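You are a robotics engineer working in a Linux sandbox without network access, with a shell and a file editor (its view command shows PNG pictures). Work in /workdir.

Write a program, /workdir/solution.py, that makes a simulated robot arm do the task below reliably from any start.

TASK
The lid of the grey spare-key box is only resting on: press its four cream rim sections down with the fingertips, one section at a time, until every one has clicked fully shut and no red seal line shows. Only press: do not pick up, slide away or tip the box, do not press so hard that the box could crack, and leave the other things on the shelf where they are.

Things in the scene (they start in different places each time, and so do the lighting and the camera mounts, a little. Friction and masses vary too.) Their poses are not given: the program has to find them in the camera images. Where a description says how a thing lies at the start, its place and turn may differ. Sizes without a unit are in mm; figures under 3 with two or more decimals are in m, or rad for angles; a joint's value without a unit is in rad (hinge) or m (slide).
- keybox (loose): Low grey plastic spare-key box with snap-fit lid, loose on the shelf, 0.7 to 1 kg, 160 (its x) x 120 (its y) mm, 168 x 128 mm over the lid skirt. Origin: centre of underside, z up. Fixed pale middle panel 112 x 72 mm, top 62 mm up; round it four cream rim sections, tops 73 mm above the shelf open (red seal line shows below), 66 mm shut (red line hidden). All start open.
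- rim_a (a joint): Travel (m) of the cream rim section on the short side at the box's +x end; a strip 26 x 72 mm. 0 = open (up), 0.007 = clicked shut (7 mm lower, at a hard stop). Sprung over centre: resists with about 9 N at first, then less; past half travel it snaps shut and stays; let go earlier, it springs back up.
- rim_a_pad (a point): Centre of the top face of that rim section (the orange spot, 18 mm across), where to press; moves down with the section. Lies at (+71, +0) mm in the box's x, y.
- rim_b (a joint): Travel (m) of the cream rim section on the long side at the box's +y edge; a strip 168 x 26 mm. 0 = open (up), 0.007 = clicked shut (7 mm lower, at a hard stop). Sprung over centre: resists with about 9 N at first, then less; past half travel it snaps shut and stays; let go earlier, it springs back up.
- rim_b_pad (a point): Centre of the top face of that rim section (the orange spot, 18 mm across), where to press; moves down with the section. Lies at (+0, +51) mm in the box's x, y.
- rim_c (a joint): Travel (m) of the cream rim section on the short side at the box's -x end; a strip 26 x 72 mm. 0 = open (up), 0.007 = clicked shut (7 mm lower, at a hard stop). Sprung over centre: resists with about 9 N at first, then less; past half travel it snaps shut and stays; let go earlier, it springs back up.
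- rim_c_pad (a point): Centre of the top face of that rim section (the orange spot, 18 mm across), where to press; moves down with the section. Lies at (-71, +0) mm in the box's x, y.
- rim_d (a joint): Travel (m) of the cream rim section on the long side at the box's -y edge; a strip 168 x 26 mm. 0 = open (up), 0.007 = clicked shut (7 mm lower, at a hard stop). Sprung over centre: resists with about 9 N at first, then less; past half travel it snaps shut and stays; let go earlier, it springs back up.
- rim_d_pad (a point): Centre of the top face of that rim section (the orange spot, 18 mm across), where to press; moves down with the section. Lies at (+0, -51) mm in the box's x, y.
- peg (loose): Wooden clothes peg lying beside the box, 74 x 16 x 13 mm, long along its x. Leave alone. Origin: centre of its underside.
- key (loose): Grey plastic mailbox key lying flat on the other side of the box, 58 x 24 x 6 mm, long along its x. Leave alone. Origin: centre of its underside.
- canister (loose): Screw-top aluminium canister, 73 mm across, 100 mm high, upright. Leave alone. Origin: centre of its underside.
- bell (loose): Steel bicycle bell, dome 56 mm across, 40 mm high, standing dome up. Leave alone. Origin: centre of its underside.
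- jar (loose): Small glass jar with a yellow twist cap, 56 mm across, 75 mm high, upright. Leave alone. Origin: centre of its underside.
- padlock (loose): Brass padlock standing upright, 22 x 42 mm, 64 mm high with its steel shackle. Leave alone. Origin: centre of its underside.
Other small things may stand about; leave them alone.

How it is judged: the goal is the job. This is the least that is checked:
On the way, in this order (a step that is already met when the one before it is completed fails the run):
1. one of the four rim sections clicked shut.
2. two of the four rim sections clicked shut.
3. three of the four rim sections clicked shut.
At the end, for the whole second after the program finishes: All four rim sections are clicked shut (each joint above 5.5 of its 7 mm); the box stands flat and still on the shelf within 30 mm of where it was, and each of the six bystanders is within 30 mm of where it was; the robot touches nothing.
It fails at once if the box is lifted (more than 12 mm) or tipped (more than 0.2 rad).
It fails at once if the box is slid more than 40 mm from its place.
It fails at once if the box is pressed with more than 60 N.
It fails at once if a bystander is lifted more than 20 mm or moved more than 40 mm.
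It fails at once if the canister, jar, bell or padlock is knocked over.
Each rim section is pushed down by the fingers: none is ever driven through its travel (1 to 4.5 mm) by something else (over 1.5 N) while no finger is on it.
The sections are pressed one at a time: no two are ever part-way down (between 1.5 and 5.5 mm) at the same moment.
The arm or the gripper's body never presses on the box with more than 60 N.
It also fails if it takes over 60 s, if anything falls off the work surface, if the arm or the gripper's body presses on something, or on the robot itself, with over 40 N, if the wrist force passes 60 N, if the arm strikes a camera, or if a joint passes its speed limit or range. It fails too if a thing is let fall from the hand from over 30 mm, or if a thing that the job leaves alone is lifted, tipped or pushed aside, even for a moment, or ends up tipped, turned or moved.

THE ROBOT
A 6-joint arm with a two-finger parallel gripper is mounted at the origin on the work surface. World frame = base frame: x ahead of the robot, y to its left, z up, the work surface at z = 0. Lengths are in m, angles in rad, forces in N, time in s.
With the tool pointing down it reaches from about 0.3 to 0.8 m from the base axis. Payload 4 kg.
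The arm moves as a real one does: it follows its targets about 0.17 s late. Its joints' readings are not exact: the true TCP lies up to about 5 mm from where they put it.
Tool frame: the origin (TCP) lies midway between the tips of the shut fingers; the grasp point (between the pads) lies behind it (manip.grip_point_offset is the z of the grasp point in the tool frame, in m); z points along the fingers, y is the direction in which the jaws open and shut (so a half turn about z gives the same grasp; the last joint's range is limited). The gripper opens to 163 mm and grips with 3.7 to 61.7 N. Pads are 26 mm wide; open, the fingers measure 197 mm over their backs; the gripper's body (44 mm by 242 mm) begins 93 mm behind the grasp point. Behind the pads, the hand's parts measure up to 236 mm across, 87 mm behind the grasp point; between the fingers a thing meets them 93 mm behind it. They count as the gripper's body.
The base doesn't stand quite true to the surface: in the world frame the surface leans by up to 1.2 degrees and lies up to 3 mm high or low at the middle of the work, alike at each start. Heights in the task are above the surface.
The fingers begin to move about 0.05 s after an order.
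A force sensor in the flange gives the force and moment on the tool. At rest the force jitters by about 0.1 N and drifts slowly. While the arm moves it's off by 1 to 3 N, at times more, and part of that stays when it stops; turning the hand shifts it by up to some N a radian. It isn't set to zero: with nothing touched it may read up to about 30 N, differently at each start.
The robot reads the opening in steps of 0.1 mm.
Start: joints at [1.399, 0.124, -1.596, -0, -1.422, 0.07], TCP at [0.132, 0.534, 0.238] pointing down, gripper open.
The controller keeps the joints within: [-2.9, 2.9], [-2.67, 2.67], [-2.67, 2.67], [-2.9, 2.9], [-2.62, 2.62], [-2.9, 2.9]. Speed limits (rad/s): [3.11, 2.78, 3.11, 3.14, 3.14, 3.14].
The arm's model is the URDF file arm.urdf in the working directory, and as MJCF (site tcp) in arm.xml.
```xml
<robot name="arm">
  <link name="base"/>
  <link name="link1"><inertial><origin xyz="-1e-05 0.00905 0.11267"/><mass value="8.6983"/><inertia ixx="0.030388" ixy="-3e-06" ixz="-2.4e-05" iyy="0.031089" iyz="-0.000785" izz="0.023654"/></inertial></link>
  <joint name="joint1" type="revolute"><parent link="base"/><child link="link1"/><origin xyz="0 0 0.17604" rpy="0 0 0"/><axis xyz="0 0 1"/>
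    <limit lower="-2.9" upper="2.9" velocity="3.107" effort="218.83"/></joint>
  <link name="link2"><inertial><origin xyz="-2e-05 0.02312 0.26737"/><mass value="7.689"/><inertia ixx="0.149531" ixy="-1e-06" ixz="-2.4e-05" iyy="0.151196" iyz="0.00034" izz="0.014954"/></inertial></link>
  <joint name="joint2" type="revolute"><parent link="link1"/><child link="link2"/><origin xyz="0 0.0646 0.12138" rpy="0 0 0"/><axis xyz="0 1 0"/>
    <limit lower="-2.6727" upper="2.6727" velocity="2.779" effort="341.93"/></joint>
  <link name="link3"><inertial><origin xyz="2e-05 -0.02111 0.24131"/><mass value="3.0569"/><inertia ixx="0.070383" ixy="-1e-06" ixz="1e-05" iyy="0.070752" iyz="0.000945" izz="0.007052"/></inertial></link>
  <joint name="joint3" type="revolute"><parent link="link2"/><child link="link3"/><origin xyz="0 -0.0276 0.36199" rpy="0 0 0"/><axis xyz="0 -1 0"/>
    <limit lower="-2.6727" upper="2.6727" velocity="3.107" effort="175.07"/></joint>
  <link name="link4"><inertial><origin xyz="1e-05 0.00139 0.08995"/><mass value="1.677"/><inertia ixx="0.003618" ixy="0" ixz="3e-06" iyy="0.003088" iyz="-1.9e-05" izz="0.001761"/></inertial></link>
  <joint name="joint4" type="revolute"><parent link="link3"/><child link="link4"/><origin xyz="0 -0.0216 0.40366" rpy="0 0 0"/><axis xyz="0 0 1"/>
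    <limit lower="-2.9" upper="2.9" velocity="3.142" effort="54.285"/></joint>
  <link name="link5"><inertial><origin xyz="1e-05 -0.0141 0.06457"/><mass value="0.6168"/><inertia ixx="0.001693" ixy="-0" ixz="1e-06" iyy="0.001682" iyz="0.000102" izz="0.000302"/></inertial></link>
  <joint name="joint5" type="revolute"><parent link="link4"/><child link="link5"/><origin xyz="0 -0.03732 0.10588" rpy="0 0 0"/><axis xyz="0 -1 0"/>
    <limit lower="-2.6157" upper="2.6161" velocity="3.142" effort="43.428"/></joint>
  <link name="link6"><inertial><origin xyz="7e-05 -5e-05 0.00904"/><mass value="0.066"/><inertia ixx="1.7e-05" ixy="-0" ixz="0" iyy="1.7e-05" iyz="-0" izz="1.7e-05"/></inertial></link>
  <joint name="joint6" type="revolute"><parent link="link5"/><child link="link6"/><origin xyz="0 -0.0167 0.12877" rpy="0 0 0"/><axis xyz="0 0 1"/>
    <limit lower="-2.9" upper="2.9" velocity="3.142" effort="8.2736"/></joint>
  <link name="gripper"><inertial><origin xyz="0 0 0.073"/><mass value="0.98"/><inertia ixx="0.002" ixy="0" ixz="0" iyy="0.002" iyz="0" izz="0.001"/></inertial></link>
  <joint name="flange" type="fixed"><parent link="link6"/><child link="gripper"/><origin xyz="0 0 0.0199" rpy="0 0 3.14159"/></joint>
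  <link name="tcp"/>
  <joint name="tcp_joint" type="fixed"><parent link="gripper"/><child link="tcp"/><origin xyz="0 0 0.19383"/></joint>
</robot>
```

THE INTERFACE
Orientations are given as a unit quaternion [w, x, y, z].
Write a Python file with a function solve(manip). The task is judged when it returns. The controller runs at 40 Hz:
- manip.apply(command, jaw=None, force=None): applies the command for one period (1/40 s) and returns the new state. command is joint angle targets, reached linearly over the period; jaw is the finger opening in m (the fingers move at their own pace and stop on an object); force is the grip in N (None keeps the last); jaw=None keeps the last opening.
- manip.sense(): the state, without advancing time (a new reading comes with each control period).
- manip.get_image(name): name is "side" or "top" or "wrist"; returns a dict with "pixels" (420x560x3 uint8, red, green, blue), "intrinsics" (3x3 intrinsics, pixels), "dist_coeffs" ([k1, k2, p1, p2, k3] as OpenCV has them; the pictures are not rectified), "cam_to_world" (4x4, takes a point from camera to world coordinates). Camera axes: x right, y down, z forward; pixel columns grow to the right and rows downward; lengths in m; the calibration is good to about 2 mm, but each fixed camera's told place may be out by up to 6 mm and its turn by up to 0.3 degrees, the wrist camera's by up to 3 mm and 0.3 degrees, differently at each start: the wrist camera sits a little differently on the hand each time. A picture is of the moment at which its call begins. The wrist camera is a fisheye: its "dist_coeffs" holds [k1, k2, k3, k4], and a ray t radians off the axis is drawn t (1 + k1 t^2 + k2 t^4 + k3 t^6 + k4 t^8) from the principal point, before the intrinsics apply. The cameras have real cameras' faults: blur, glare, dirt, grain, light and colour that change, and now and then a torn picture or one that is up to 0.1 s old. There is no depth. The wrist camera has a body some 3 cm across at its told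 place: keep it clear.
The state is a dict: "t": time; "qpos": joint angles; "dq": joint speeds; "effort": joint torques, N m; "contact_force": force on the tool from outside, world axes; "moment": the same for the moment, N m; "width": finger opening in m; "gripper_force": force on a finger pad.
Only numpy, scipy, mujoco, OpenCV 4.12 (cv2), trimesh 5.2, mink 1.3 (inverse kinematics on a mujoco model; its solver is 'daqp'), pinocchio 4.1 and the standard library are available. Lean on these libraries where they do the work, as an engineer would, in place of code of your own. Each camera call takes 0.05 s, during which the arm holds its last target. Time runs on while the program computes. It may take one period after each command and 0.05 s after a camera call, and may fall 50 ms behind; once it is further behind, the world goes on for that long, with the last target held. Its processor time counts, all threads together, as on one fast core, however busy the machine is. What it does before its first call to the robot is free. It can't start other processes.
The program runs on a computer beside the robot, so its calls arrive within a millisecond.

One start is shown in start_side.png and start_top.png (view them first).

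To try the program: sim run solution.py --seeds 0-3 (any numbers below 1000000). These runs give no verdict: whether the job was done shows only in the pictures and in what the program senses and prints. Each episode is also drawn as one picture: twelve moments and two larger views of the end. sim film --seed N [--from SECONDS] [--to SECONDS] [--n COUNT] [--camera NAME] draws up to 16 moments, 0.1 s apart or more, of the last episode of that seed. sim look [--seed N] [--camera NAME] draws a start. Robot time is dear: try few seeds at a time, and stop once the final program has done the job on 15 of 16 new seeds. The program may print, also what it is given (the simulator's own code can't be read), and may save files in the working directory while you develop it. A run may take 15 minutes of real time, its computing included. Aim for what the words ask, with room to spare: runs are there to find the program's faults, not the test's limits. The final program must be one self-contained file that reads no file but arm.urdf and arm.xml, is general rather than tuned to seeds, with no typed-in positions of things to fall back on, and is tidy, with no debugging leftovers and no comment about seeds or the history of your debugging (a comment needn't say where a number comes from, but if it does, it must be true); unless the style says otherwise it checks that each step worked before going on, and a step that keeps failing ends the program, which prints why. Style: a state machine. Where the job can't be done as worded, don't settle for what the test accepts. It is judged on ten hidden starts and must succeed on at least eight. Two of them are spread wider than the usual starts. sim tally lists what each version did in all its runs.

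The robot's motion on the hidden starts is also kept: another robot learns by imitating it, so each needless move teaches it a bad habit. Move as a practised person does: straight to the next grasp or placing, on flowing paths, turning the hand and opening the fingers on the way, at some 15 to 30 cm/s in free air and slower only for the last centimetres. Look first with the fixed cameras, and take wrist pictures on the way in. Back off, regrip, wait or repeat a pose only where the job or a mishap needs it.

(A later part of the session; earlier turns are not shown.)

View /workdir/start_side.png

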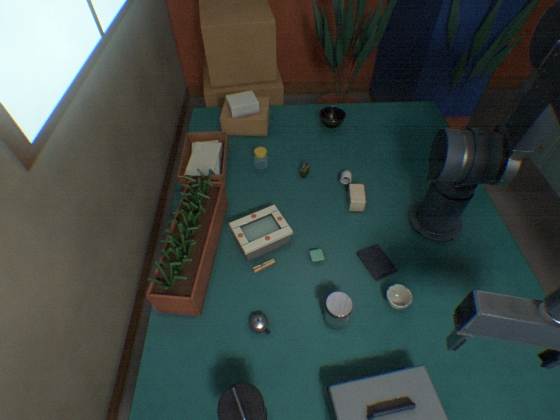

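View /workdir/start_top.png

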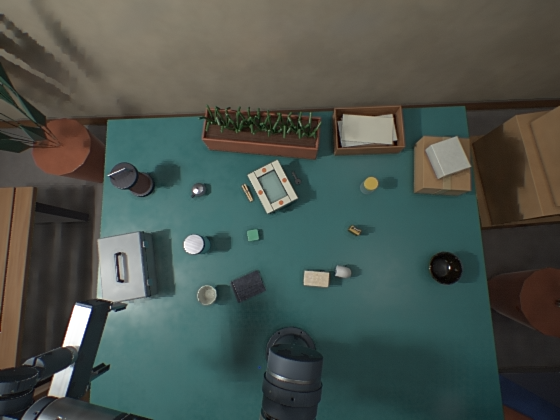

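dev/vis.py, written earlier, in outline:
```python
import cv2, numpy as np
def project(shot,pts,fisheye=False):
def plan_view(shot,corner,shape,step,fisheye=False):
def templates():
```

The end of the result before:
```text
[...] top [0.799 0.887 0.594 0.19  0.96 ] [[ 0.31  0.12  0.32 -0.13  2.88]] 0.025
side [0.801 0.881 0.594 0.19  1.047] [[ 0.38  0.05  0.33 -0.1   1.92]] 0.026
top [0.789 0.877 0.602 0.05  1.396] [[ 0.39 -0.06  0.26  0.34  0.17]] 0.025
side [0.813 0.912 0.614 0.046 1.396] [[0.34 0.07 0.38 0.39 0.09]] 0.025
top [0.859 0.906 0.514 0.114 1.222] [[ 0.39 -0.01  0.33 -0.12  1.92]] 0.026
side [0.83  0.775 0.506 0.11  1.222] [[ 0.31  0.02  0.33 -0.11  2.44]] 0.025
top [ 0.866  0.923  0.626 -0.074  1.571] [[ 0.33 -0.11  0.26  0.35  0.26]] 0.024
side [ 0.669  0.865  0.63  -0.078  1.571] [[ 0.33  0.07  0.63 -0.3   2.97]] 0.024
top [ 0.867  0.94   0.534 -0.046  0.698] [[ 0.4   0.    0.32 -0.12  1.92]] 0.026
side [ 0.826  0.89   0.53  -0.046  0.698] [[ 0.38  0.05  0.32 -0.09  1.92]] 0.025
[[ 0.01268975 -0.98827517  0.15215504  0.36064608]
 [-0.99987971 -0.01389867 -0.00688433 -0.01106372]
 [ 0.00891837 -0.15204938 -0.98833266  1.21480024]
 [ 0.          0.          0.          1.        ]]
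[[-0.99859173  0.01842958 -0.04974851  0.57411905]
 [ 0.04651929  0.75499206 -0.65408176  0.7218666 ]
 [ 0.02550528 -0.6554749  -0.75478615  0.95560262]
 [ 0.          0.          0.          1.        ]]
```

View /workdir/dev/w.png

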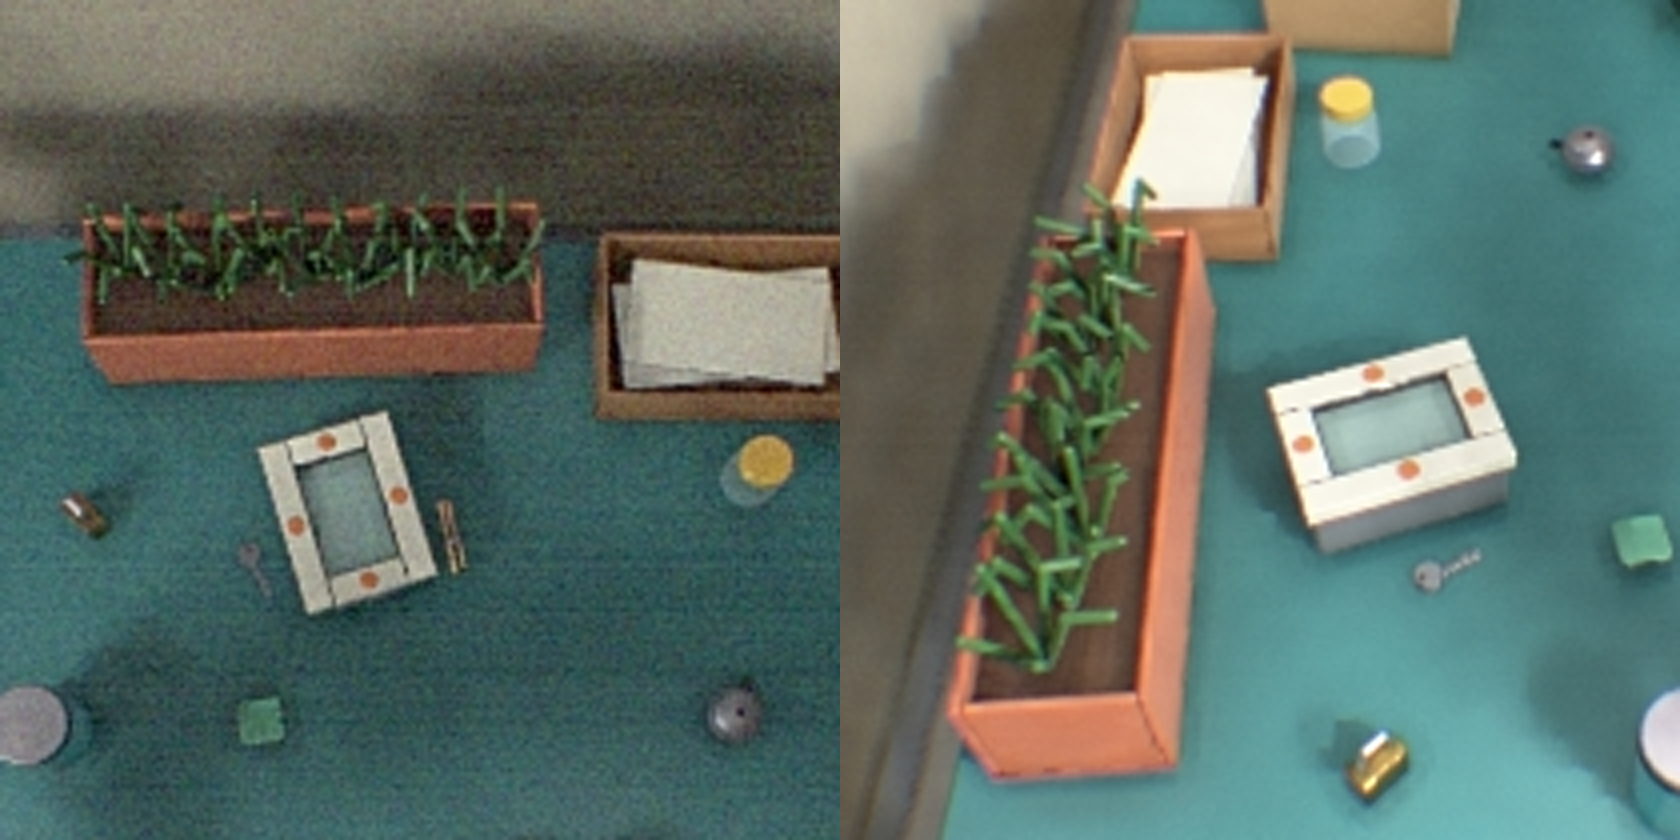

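```bash
cd /workdir; cat > dev/tri.py <<'E'
import glob,pickle,numpy as np,cv2
d=[pickle.load(open(f,'rb')) for f in sorted(glob.glob('dev/g_*.pkl'))][6]
def ray(s,uv):
    p=cv2.undistortPoints(np.array([[uv]],float),s['intrinsics'],s['dist_coeffs'])[0,0]
    T=s['cam_to_world']; r=T[:3,:3]@np.r_[p,1]; return T[:3,3],r/np.linalg.norm(r)
def tri(a,b):
    o1,r1=ray(d['top'],(180+a[0]/4-.5,60+a[1]/4-.5)); o2,r2=ray(d['side'],(110+(b[0]-840)/4-.5,130+b[1]/4-.5))
    t=np.linalg.lstsq(np.c_[r1,-r2],o2-o1,rcond=None)[0]; print(np.round(o1+t[0]*r1,3),np.round(o2+t[1]*r2,3))
tri((85,338),(1137,692)); tri((542,325),(1190,230)); tri((88,210),(952,712)); tri((500,190),(1090,185));tri((540,222),(1140,182));tri((105,300),(1115,617));tri((68,260),(1040,668));tri((325,441),(1303,443))
E
python3 dev/tri.py
```

```text
[0.793 0.3   0.106] [0.799 0.299 0.108]
[ 0.813 -0.135  0.107] [ 0.815 -0.136  0.108]
[0.925 0.305 0.101] [0.922 0.306 0.099]
[ 0.889 -0.086  0.221] [ 0.87  -0.084  0.211]
[ 0.873 -0.124  0.197] [ 0.842 -0.119  0.18 ]
[0.81  0.269 0.157] [0.808 0.27  0.156]
[0.848 0.305 0.156] [0.85  0.305 0.157]
[0.705 0.072 0.073] [0.707 0.071 0.074]
```

```bash
cd /workdir; cat > dev/explore.py <<'E'
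import sys,pickle,time; sys.path.insert(0,'dev')
import numpy as np, mujoco, mink
from vis import *
DT=0.025
model=mujoco.MjModel.from_xml_path('arm.xml'); cfg=mink.Configuration(model); rd=mujoco.MjData(model)
task=mink.FrameTask('tcp','site',1.0,1.0)
def fk(q):
    rd.qpos[:]=q; mujoco.mj_kinematics(model,rd); return rd.site_xpos[0].copy(),rd.site_xmat[0].reshape(3,3).copy()
def Rz(a): return np.array([[np.cos(a),-np.sin(a),0],[np.sin(a),np.cos(a),0],[0,0,1]])
def solve(manip):
    log=[];shots=[]
    b,_=find(manip.get_image('top'))
    s=manip.sense(); cfg.update(s['qpos']); p0,R0=fk(s['qpos']); y0=np.arctan2(R0[1,0],R0[0,0]); print(R0,y0)
    pads=np.c_[PADS,np.zeros(4)]@Rz(b[4]).T+[b[2],b[3],OPEN_Z]
    def go(p,yaw):
        task.set_target(mink.SE3.from_rotation_and_translation(mink.SO3.from_matrix(Rz(yaw)@np.diag([1,-1,-1.])),p))
        for _ in range(2): cfg.integrate_inplace(mink.solve_ik(cfg,[task],1.0,'daqp',1e-9),1.0)
        s=manip.apply(cfg.q,jaw=0.0,force=30); log.append(dict(s,cmd=p.copy(),p=fk(s['qpos'])[0],qc=cfg.q.copy())); return s
    pad=pads[np.argmin(np.linalg.norm(pads-p0,axis=1))]
    y1=y0+np.arctan2(b[3],b[2])-np.arctan2(p0[1],p0[0])
    P3=pad+[0,0,0.02]; P2=P3+[0,0,0.15]; P1=(p0+P2)/2
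    for k in range(141):
        u=k/140; u=u*u*(3-2*u)
        p=(1-u)**3*p0+3*u*(1-u)**2*P1+3*u*u*(1-u)*P2+u**3*P3
        w=min(1,u/0.8); w=w*w*(3-2*w)
        s=go(p,y0+(y1-y0)*w)
        if k>60 and k%8==0: shots.append(dict(manip.get_image('wrist'),t=s['t']))
    for k in range(15): s=go(p,y1)
    shots.append(dict(manip.get_image('wrist'),t=s['t']))
    f0=s['contact_force'][2]
    while p[2]>0.05:
        p=p-[0,0,0.008*DT]; s=go(p,y1)
        if s['contact_force'][2]-f0>14: break
    for k in range(12): s=go(p,y1) if s['contact_force'][2]-f0<35 else go(p+[0,0,0.003],y1)
    for k in range(50): p=p+[0,0,0.02*DT]; s=go(p,y1)
    for k in range(12): s=go(p,y1)
    shots.append(dict(manip.get_image('wrist'),t=s['t']))
    pickle.dump(dict(log=log,shots=shots,pads=pads,side=manip.get_image('side')),open('dev/ex.pkl','wb'))
E
sim run dev/explore.py --seeds 6; python3 -c "import matplotlib; print('mpl')"
cat > dev/exv.py <<'E'
import pickle,numpy as np,cv2
d=pickle.load(open('dev/ex.pkl','rb'))
ims=[s['pixels'][:,:,::-1] for s in d['shots']]; print(len(ims))
cv2.imwrite('dev/w.png',np.vstack([np.hstack(ims[i:i+3]) for i in range(0,12,3)]))
f0=d['log'][155]['contact_force']
for i,l in enumerate(d['log']):
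    if i%4==0 or l['p'][2]<0.078: print(i,round(l['t'],3),np.round(l['cmd']*1e3,1),np.round(l['p']*1e3,2),np.round(l['contact_force']-f0,1),l['width'])
E
python3 dev/exv.py
```

View /workdir/dev/w.png

```text
seed 6: ran (11.0 s)
  peaks (forces smoothed over 0.04 s; joint_speed as a share of its limit): {'wrist_N': 23.23, 'joint_speed': 0.23}
  printed:
    [[ 2.39441445e-01  9.70910797e-01 -1.39590424e-04]
     [ 9.70910645e-01 -2.39441485e-01 -5.41888354e-04]
     [-5.59548991e-04 -5.77929824e-06 -9.99999843e-01]] 1.3290057680983831
seed 6 drawn, picture: /workdir/pics/film_17_6.png
1 run
12
0 0.075 [131.6 533.9 238.2] [131.65 533.92 238.19] [-2.   3.1 -0.2] 0.163314
4 0.175 [133.4 532.4 238.2] [131.65 533.92 238.19] [-1.9  2.8 -0.2] 0.15531599999999998
8 0.275 [138.6 527.8 238.3] [131.94 533.86 238.37] [-2.6  3.4 -0.4] 0.137256
12 0.375 [146.9 520.3 238.3] [135.25 531.73 239.26] [-2.5  3.9  0. ] 0.11764799999999999
16 0.475 [158.2 510.3 238.4] [142.08 525.2  238.97] [-2.5  3.1 -1. ] 0.09803999999999999
20 0.575 [172.2 497.7 238.6] [152.04 515.8  238.66] [-2.1  3.7 -0.3] 0.078303
24 0.675 [188.8 483.  238.7] [164.82 504.44 238.83] [-2.3  3.5 -0.6] 0.05856599999999999
28 0.775 [207.6 466.2 238.8] [180.07 491.02 239.11] [-3.1  2.5  1.2] 0.038958
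32 0.875 [228.5 447.5 238.8] [197.52 475.54 239.32] [-1.3  3.4 -0.1] 0.019221
36 0.975 [251.1 427.4 238.7] [217.1  458.12 239.46] [-2.9  3.8 -0.2] 0.0032249999999999996
40 1.075 [275.1 406.  238.4] [238.57 439.02 239.52] [-2.5  2.7 -0.2] 0.000516
44 1.175 [300.3 383.5 237.9] [261.64 418.5  239.45] [-0.9  3.8  0.8] 0.000516
48 1.275 [326.2 360.4 237.1] [286.01 396.81 239.16] [-0.9  2.1  0.1] 0.000516
52 1.375 [352.6 336.9 235.8] [311.37 374.25 238.59] [-1.1  1.9 -0.4] 0.000516
56 1.475 [379.1 313.2 234.1] [337.37 351.08 238.02] [-1.   3.1  0.5] 0.000516
60 1.575 [405.4 289.8 231.7] [362.64 326.54 235.98] [-0.7  1.6  1.3] 0.000516
64 1.675 [431.1 266.9 228.7] [388.2  302.6  233.33] [-2.3  1.4  0.2] 0.000516
68 1.825 [455.8 244.8 224.9] [422.17 272.16 229.52] [-1.2  1.7 -0. ] 0.000516
72 1.925 [479.4 223.8 220.3] [441.49 254.69 226.96] [-1.   2.2 -0.6] 0.000516
76 2.075 [501.5 204.1 214.9] [471.02 228.44 221.77] [-1.1  1.4 -0.4] 0.000516
80 2.175 [521.9 185.9 208.6] [488.26 212.82 217.88] [-0.7  1.  -0.8] 0.000516
84 2.325 [540.4 169.4 201.4] [514.19 189.77 210.51] [-0.2  0.5 -0.5] 0.000516
88 2.425 [556.8 154.8 193.4] [528.81 176.5  205.29] [-0.3  0.6  0. ] 0.000516
92 2.575 [571.2 141.9 184.7] [550.35 157.71 195.86] [0.3 0.  0.6] 0.000516
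96 2.675 [583.5 131.  175.3] [562.69 147.91 189.41] [-0.5  0.7 -0.1] 0.000516
100 2.825 [593.6 121.9 165.4] [579.52 133.98 177.58] [-0.3 -0.7  0.7] 0.000516
104 2.925 [601.8 114.6 155.3] [588.02 126.65 170.  ] [-0.7 -0.1 -0.6] 0.000516
108 3.075 [608.2 109.  145.1] [599.15 116.82 157.68] [-0.1  0.2  0.2] 0.000516
112 3.175 [612.9 104.8 135. ] [604.77 112.09 150.03] [-0.   0.6  0.5] 0.000516
116 3.325 [616.2 101.8 125.4] [611.18 106.11 137.48] [-0.2  0.2  0.4] 0.000516
120 3.425 [618.3  99.9 116.6] [614.36 103.55 130.13] [-0.2  0.2  0.4] 0.000516
124 3.575 [619.6  98.8 108.7] [617.91 100.72 119.35] [-0.3 -0.3  0. ] 0.000516
128 3.675 [620.2  98.2 102.2] [620.37  99.89 114.12] [-0.6  0.  -0.8] 0.000516
132 3.825 [620.5  98.   97.2] [621.56  98.89 105.68] [-0.2 -0.3  0.2] 0.000516
136 3.925 [620.6  97.9  94.1] [621.05  98.42 100.6 ] [ 0.   0.1 -0.4] 0.000516
140 4.075 [620.6  97.9  93. ] [620.58  98.07  95.32] [-0.2 -0.2  0.4] 0.000516
144 4.175 [620.6  97.9  93. ] [620.64  98.03  93.93] [-0.2  0.1  0.1] 0.000516
148 4.275 [620.6  97.9  93. ] [620.74  98.03  93.55] [ 0.1 -0.2  0.2] 0.000516
152 4.375 [620.6  97.9  93. ] [620.78  98.03  93.48] [-0.1 -0.1  0.3] 0.000516
156 4.525 [620.6  97.9  92.8] [620.73  97.99  93.37] [-0.  -0.4  0.6] 0.000516
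160 4.625 [620.6  97.9  92. ] [620.68  97.98  93.09] [ 0.2 -0.3  0.3] 0.000516
164 4.725 [620.6  97.9  91.2] [620.64  97.96  92.46] [-0.1 -0.2  0. ] 0.000516
168 4.825 [620.6  97.9  90.4] [620.56  97.94  91.62] [-0.1  0.   0.1] 0.000516
172 4.925 [620.6  97.9  89.6] [620.52  97.93  90.78] [-0.2 -0.1  0. ] 0.000516
176 5.025 [620.6  97.9  88.8] [620.53  97.93  90.  ] [-0.5 -0.1  0.4] 0.000516
180 5.125 [620.6  97.9  88. ] [620.55  97.94  89.24] [ 0.  -0.4 -0.1] 0.000516
184 5.225 [620.6  97.9  87.2] [620.55  97.94  88.45] [-0.4 -0.3  0.1] 0.000516
188 5.325 [620.6  97.9  86.4] [620.55  97.94  87.65] [-0.4 -0.4  0. ] 0.000516
192 5.425 [620.6  97.9  85.6] [620.56  97.94  86.86] [-0.3 -0.   0.5] 0.000516
196 5.525 [620.6  97.9  84.8] [620.55  97.94  86.06] [-0.4  0.   0.6] 0.000516
200 5.625 [620.6  97.9  84. ] [620.55  97.94  85.26] [-0.1 -0.4  0.3] 0.000516
204 5.725 [620.6  97.9  83.2] [620.55  97.93  84.45] [-0.1  0.1  0.4] 0.000516
208 5.825 [620.6  97.9  82.4] [620.55  97.94  83.66] [-0.2 -0.3  0.2] 0.000516
212 5.925 [620.6  97.9  81.6] [620.56  97.93  82.86] [-0.2 -0.2  0.5] 0.000516
216 6.025 [620.6  97.9  80.8] [620.55  97.94  82.05] [-0.1 -0.2  0.2] 0.000516
220 6.125 [620.6  97.9  80. ] [620.56  97.93  81.26] [-0.2 -0.1 -0.1] 0.000516
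224 6.225 [620.6  97.9  79.2] [620.55  97.94  80.46] [-0.  -0.3  0.3] 0.000516
228 6.325 [620.6  97.9  78.4] [620.55  97.94  79.66] [0.  0.1 0.1] 0.000516
232 6.425 [620.6  97.9  77.6] [620.55  97.94  78.85] [-0.3  0.1  0.1] 0.000516
236 6.525 [620.6  97.9  76.8] [620.55  97.94  78.06] [-0.5 -0.1 -0.1] 0.000516
237 6.55 [620.6  97.9  76.6] [620.55  97.94  77.86] [-0.4 -0.4  0.2] 0.000516
238 6.575 [620.6  97.9  76.4] [620.56  97.94  77.66] [-0.3  0.1 -0. ] 0.000516
239 6.6 [620.6  97.9  76.2] [620.56  97.94  77.46] [-0.2 -0.1  0.1] 0.000516
240 6.625 [620.6  97.9  76. ] [620.55  97.93  77.26] [-0.2 -0.3 -0. ] 0.000516
241 6.65 [620.6  97.9  75.8] [620.55  97.94  77.06] [-0.3 -0.3 -0.2] 0.000516
242 6.675 [620.6  97.9  75.6] [620.56  97.94  76.89] [-0.8  0.1  3.5] 0.000516
243 6.7 [620.6  97.9  75.4] [620.57  97.94  76.82] [-1.4  0.1  7. ] 0.000516
244 6.725 [620.6  97.9  75.2] [620.57  97.94  76.78] [-1.2  0.2  7.6] 0.000516
245 6.75 [620.6  97.9  75. ] [620.58  97.94  76.73] [-1.8  0.3  7.7] 0.000516
246 6.775 [620.6  97.9  74.8] [620.59  97.94  76.69] [-2.3  0.1  7.7] 0.000516
247 6.8 [620.6  97.9  74.6] [620.59  97.95  76.64] [-2.8 -0.2  7.6] 0.000516
248 6.825 [620.6  97.9  74.4] [620.6   97.95  76.56] [-3.2 -0.2  7.6] 0.000516
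249 6.85 [620.6  97.9  74.2] [620.6   97.95  76.44] [-3.3 -0.1  7.6] 0.000516
250 6.875 [620.6  97.9  74. ] [620.59  97.94  76.27] [-2.9 -0.3  7.3] 0.000516
251 6.9 [620.6  97.9  73.8] [620.59  97.95  76.06] [-3.2 -0.4  7. ] 0.000516
252 6.925 [620.6  97.9  73.6] [620.59  97.94  75.82] [-2.8 -0.3  6.8] 0.000516
253 6.95 [620.6  97.9  73.4] [620.57  97.94  75.54] [-2.6 -0.2  5.9] 0.000516
254 6.975 [620.6  97.9  73.2] [620.57  97.94  75.27] [-2.4 -0.3  5.3] 0.000516
255 7.0 [620.6  97.9  73. ] [620.56  97.94  74.97] [-2.3 -0.4  4.5] 0.000516
256 7.025 [620.6  97.9  72.8] [620.55  97.93  74.67] [-2.  -0.5  3.7] 0.000516
257 7.05 [620.6  97.9  72.6] [620.55  97.93  74.37] [-1.7 -0.1  2.8] 0.000516
258 7.075 [620.6  97.9  72.4] [620.54  97.93  74.04] [-1.6 -0.4  2. ] 0.000516
259 7.1 [620.6  97.9  72.2] [620.55  97.93  73.71] [-1.3 -0.4  1.2] 0.000516
260 7.125 [620.6  97.9  72. ] [620.57  97.94  73.38] [-0.2 -0.2  0.4] 0.000516
261 7.15 [620.6  97.9  71.8] [620.61  97.95  73.03] [-0.1 -0.2  0.3] 0.000516
262 7.175 [620.6  97.9  71.6] [620.61  97.95  72.73] [-0.3 -0.5  0.6] 0.000516
263 7.2 [620.6  97.9  71.4] [620.55  97.94  72.45] [-0.2 -0.3  0.1] 0.000516
264 7.225 [620.6  97.9  71.2] [620.5   97.92  72.2 ] [-0.3 -0.2  0.2] 0.000516
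265 7.25 [620.6  97.9  71. ] [620.46  97.92  71.98] [-0.2 -0.1  0.1] 0.000516
266 7.275 [620.6  97.9  70.8] [620.46  97.92  71.79] [ 0.1 -0.3  0.3] 0.000516
267 7.3 [620.6  97.9  70.6] [620.47  97.92  71.6 ] [-0.3 -0.2  0.6] 0.000516
268 7.325 [620.6  97.9  70.4] [620.49  97.92  71.43] [-0.3  0.1  0.4] 0.000516
269 7.35 [620.6  97.9  70.2] [620.52  97.93  71.27] [-0.4 -0.1  0.4] 0.000516
270 7.375 [620.6  97.9  70. ] [620.54  97.93  71.11] [-0.3 -0.2  0.4] 0.000516
271 7.4 [620.6  97.9  69.8] [620.55  97.94  70.95] [ 0.  -0.2  0.6] 0.000516
272 7.425 [620.6  97.9  69.6] [620.57  97.93  70.79] [-0.1  0.2  0.4] 0.000516
273 7.45 [620.6  97.9  69.4] [620.58  97.94  70.61] [-0.3 -0.1  0.4] 0.000516
274 7.475 [620.6  97.9  69.2] [620.59  97.94  70.44] [-0.1 -0.2  0.1] 0.000516
275 7.5 [620.6  97.9  69. ] [620.59  97.95  70.26] [-0.3 -0.3  0.1] 0.000516
276 7.525 [620.6  97.9  68.8] [620.59  97.95  70.06] [ 0.1 -0.3  0.2] 0.000516
277 7.55 [620.6  97.9  68.6] [620.58  97.94  69.87] [-0.  -0.4  0.5] 0.000516
278 7.575 [620.6  97.9  68.4] [620.6   97.95  69.75] [-1.  -0.2  5.7] 0.000516
279 7.6 [620.6  97.9  68.2] [620.61  97.94  69.71] [-1.3 -0.   8.6] 0.000516
280 7.625 [620.6  97.9  68. ] [620.6   97.95  69.68] [-1.4  0.2 10.2] 0.000516
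281 7.65 [620.6  97.9  67.8] [620.62  97.95  69.67] [-2.4  0.1 11. ] 0.000516
282 7.675 [620.6  97.9  67.6] [620.63  97.96  69.66] [-2.7 -0.2 11.3] 0.000516
283 7.7 [620.6  97.9  67.4] [620.64  97.95  69.65] [-3.3  0.  12.5] 0.000516
284 7.725 [620.6  97.9  67.2] [620.64  97.95  69.63] [-3.8  0.1 13.5] 0.000516
285 7.75 [620.6  97.9  67. ] [620.64  97.96  69.6 ] [-4.2 -0.  15.3] 0.000516
286 7.775 [620.6  97.9  67. ] [620.65  97.96  69.58] [-4.7 -0.1 17.3] 0.000516
287 7.8 [620.6  97.9  67. ] [620.65  97.96  69.55] [-5.6  0.1 19.2] 0.000516
288 7.825 [620.6  97.9  67. ] [620.66  97.96  69.54] [-5.7 -0.1 20.5] 0.000516
289 7.85 [620.6  97.9  67. ] [620.67  97.96  69.52] [-6.2  0.4 21.5] 0.000516
290 7.875 [620.6  97.9  67. ] [620.67  97.96  69.51] [-6.6  0.3 22. ] 0.000516
291 7.9 [620.6  97.9  67. ] [620.67  97.96  69.51] [-6.7 -0.  22.3] 0.000516
292 7.925 [620.6  97.9  67. ] [620.68  97.97  69.51] [-6.4  0.  22.1] 0.000516
293 7.95 [620.6  97.9  67. ] [620.68  97.96  69.52] [-7.1 -0.  22.6] 0.000516
294 7.975 [620.6  97.9  67. ] [620.68  97.96  69.51] [-7.2  0.  22.4] 0.000516
295 8.0 [620.6  97.9  67. ] [620.68  97.96  69.51] [-7.1 -0.1 22.4] 0.000516
296 8.025 [620.6  97.9  67. ] [620.68  97.97  69.51] [-7.3  0.  22.7] 0.000516
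297 8.05 [620.6  97.9  67. ] [620.68  97.96  69.51] [-7.3  0.2 22.7] 0.000516
298 8.075 [620.6  97.9  67.5] [620.68  97.96  69.51] [-7.1  0.  22.6] 0.000516
299 8.1 [620.6  97.9  68. ] [620.68  97.96  69.5 ] [-7.3  0.  22.5] 0.000516
300 8.125 [620.6  97.9  68.5] [620.68  97.96  69.51] [-7.2 -0.1 22.5] 0.000516
301 8.15 [620.6  97.9  69. ] [620.68  97.96  69.51] [-7.3  0.1 22.6] 0.000516
302 8.175 [620.6  97.9  69.5] [620.68  97.96  69.5 ] [-7.3  0.1 22.6] 0.000516
303 8.2 [620.6  97.9  70. ] [620.68  97.96  69.51] [-7.2 -0.2 22.4] 0.000516
304 8.225 [620.6  97.9  70.5] [620.68  97.96  69.51] [-7.3  0.2 22.5] 0.000516
305 8.25 [620.6  97.9  71. ] [620.68  97.96  69.5 ] [-7.2  0.2 22.4] 0.000516
306 8.275 [620.6  97.9  71.5] [620.69  97.96  69.51] [-7.3  0.2 22.5] 0.000516
307 8.3 [620.6  97.9  72. ] [620.68  97.97  69.5 ] [-7.3  0.1 22.4] 0.000516
308 8.325 [620.6  97.9  72.5] [620.67  97.96  69.52] [-6.5  0.1 22.3] 0.000516
309 8.35 [620.6  97.9  73. ] [620.65  97.95  69.53] [-5.   0.3 21. ] 0.000516
310 8.375 [620.6  97.9  73.5] [620.63  97.95  69.55] [-3.6  0.5 18.6] 0.000516
311 8.4 [620.6  97.9  74. ] [620.62  97.95  69.61] [-2.1  0.6 14.9] 0.000516
312 8.425 [620.6  97.9  74.5] [620.6   97.95  69.68] [-1.2  0.7 10.3] 0.000516
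313 8.45 [620.6  97.9  75. ] [620.58  97.94  69.75] [0.3 0.4 6.2] 0.000516
314 8.475 [620.6  97.9  75.5] [620.55  97.93  69.82] [1.2 0.3 2.6] 0.000516
315 8.5 [620.6  97.9  76. ] [620.42  97.91  69.89] [0.4 0.2 0.3] 0.000516
316 8.525 [620.6  97.9  76.5] [620.05  97.83  69.99] [-0.1  0.1 -0. ] 0.000516
317 8.55 [620.6  97.9  77. ] [619.58  97.72  70.17] [-0.1 -0.2  0.1] 0.000516
318 8.575 [620.6  97.9  77.5] [619.14  97.62  70.43] [-0.2  0.1 -0.1] 0.000516
319 8.6 [620.6  97.9  78. ] [618.83  97.55  70.8 ] [-0.2  0.1 -0.1] 0.000516
320 8.625 [620.6  97.9  78.5] [618.59  97.5   71.25] [-0.  -0.2 -0.1] 0.000516
321 8.65 [620.6  97.9  79. ] [618.42  97.46  71.77] [ 0.1  0.2 -0.2] 0.000516
322 8.675 [620.6  97.9  79.5] [618.34  97.45  72.42] [ 0.1 -0.1 -0.7] 0.000516
323 8.7 [620.6  97.9  80. ] [618.37  97.45  73.19] [ 0.  -0.1 -0. ] 0.000516
324 8.725 [620.6  97.9  80.5] [618.51  97.49  74.04] [-0.1 -0.3 -0.4] 0.000516
325 8.75 [620.6  97.9  81. ] [618.74  97.53  74.97] [-0.3 -0.2 -0.1] 0.000516
326 8.775 [620.6  97.9  81.5] [619.01  97.6   75.92] [-0.1 -0.4  0.1] 0.000516
327 8.8 [620.6  97.9  82. ] [619.32  97.66  76.87] [-0.2  0.  -0.7] 0.000516
328 8.825 [620.6  97.9  82.5] [619.61  97.72  77.79] [-0.2 -0.1 -0.5] 0.000516
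332 8.925 [620.6  97.9  84.5] [620.32  97.88  80.84] [-0.4 -0.1 -0.3] 0.000516
336 9.025 [620.6  97.9  86.5] [620.42  97.9   83.05] [ 0.2  0.1 -0.2] 0.000516
340 9.125 [620.6  97.9  88.5] [620.38  97.91  85.03] [ 0.1 -0.2 -0.7] 0.000516
344 9.225 [620.6  97.9  90.5] [620.44  97.91  87.12] [-0.1 -0.5 -0.7] 0.000516
348 9.325 [620.6  97.9  92. ] [620.5   97.93  89.23] [ 0.2 -0.6 -0.8] 0.000516
352 9.425 [620.6  97.9  92. ] [620.65  97.96  91.12] [ 0.2 -0.5 -0.6] 0.000516
356 9.525 [620.6  97.9  92. ] [620.74  97.98  91.96] [-0.1 -0.3 -0.6] 0.000516
Traceback (most recent call last):
  File "<string>", line 1, in <module>
    import matplotlib; print('mpl')
    ^^^^^^^^^^^^^^^^^
ModuleNotFoundError: No module named 'matplotlib'
```

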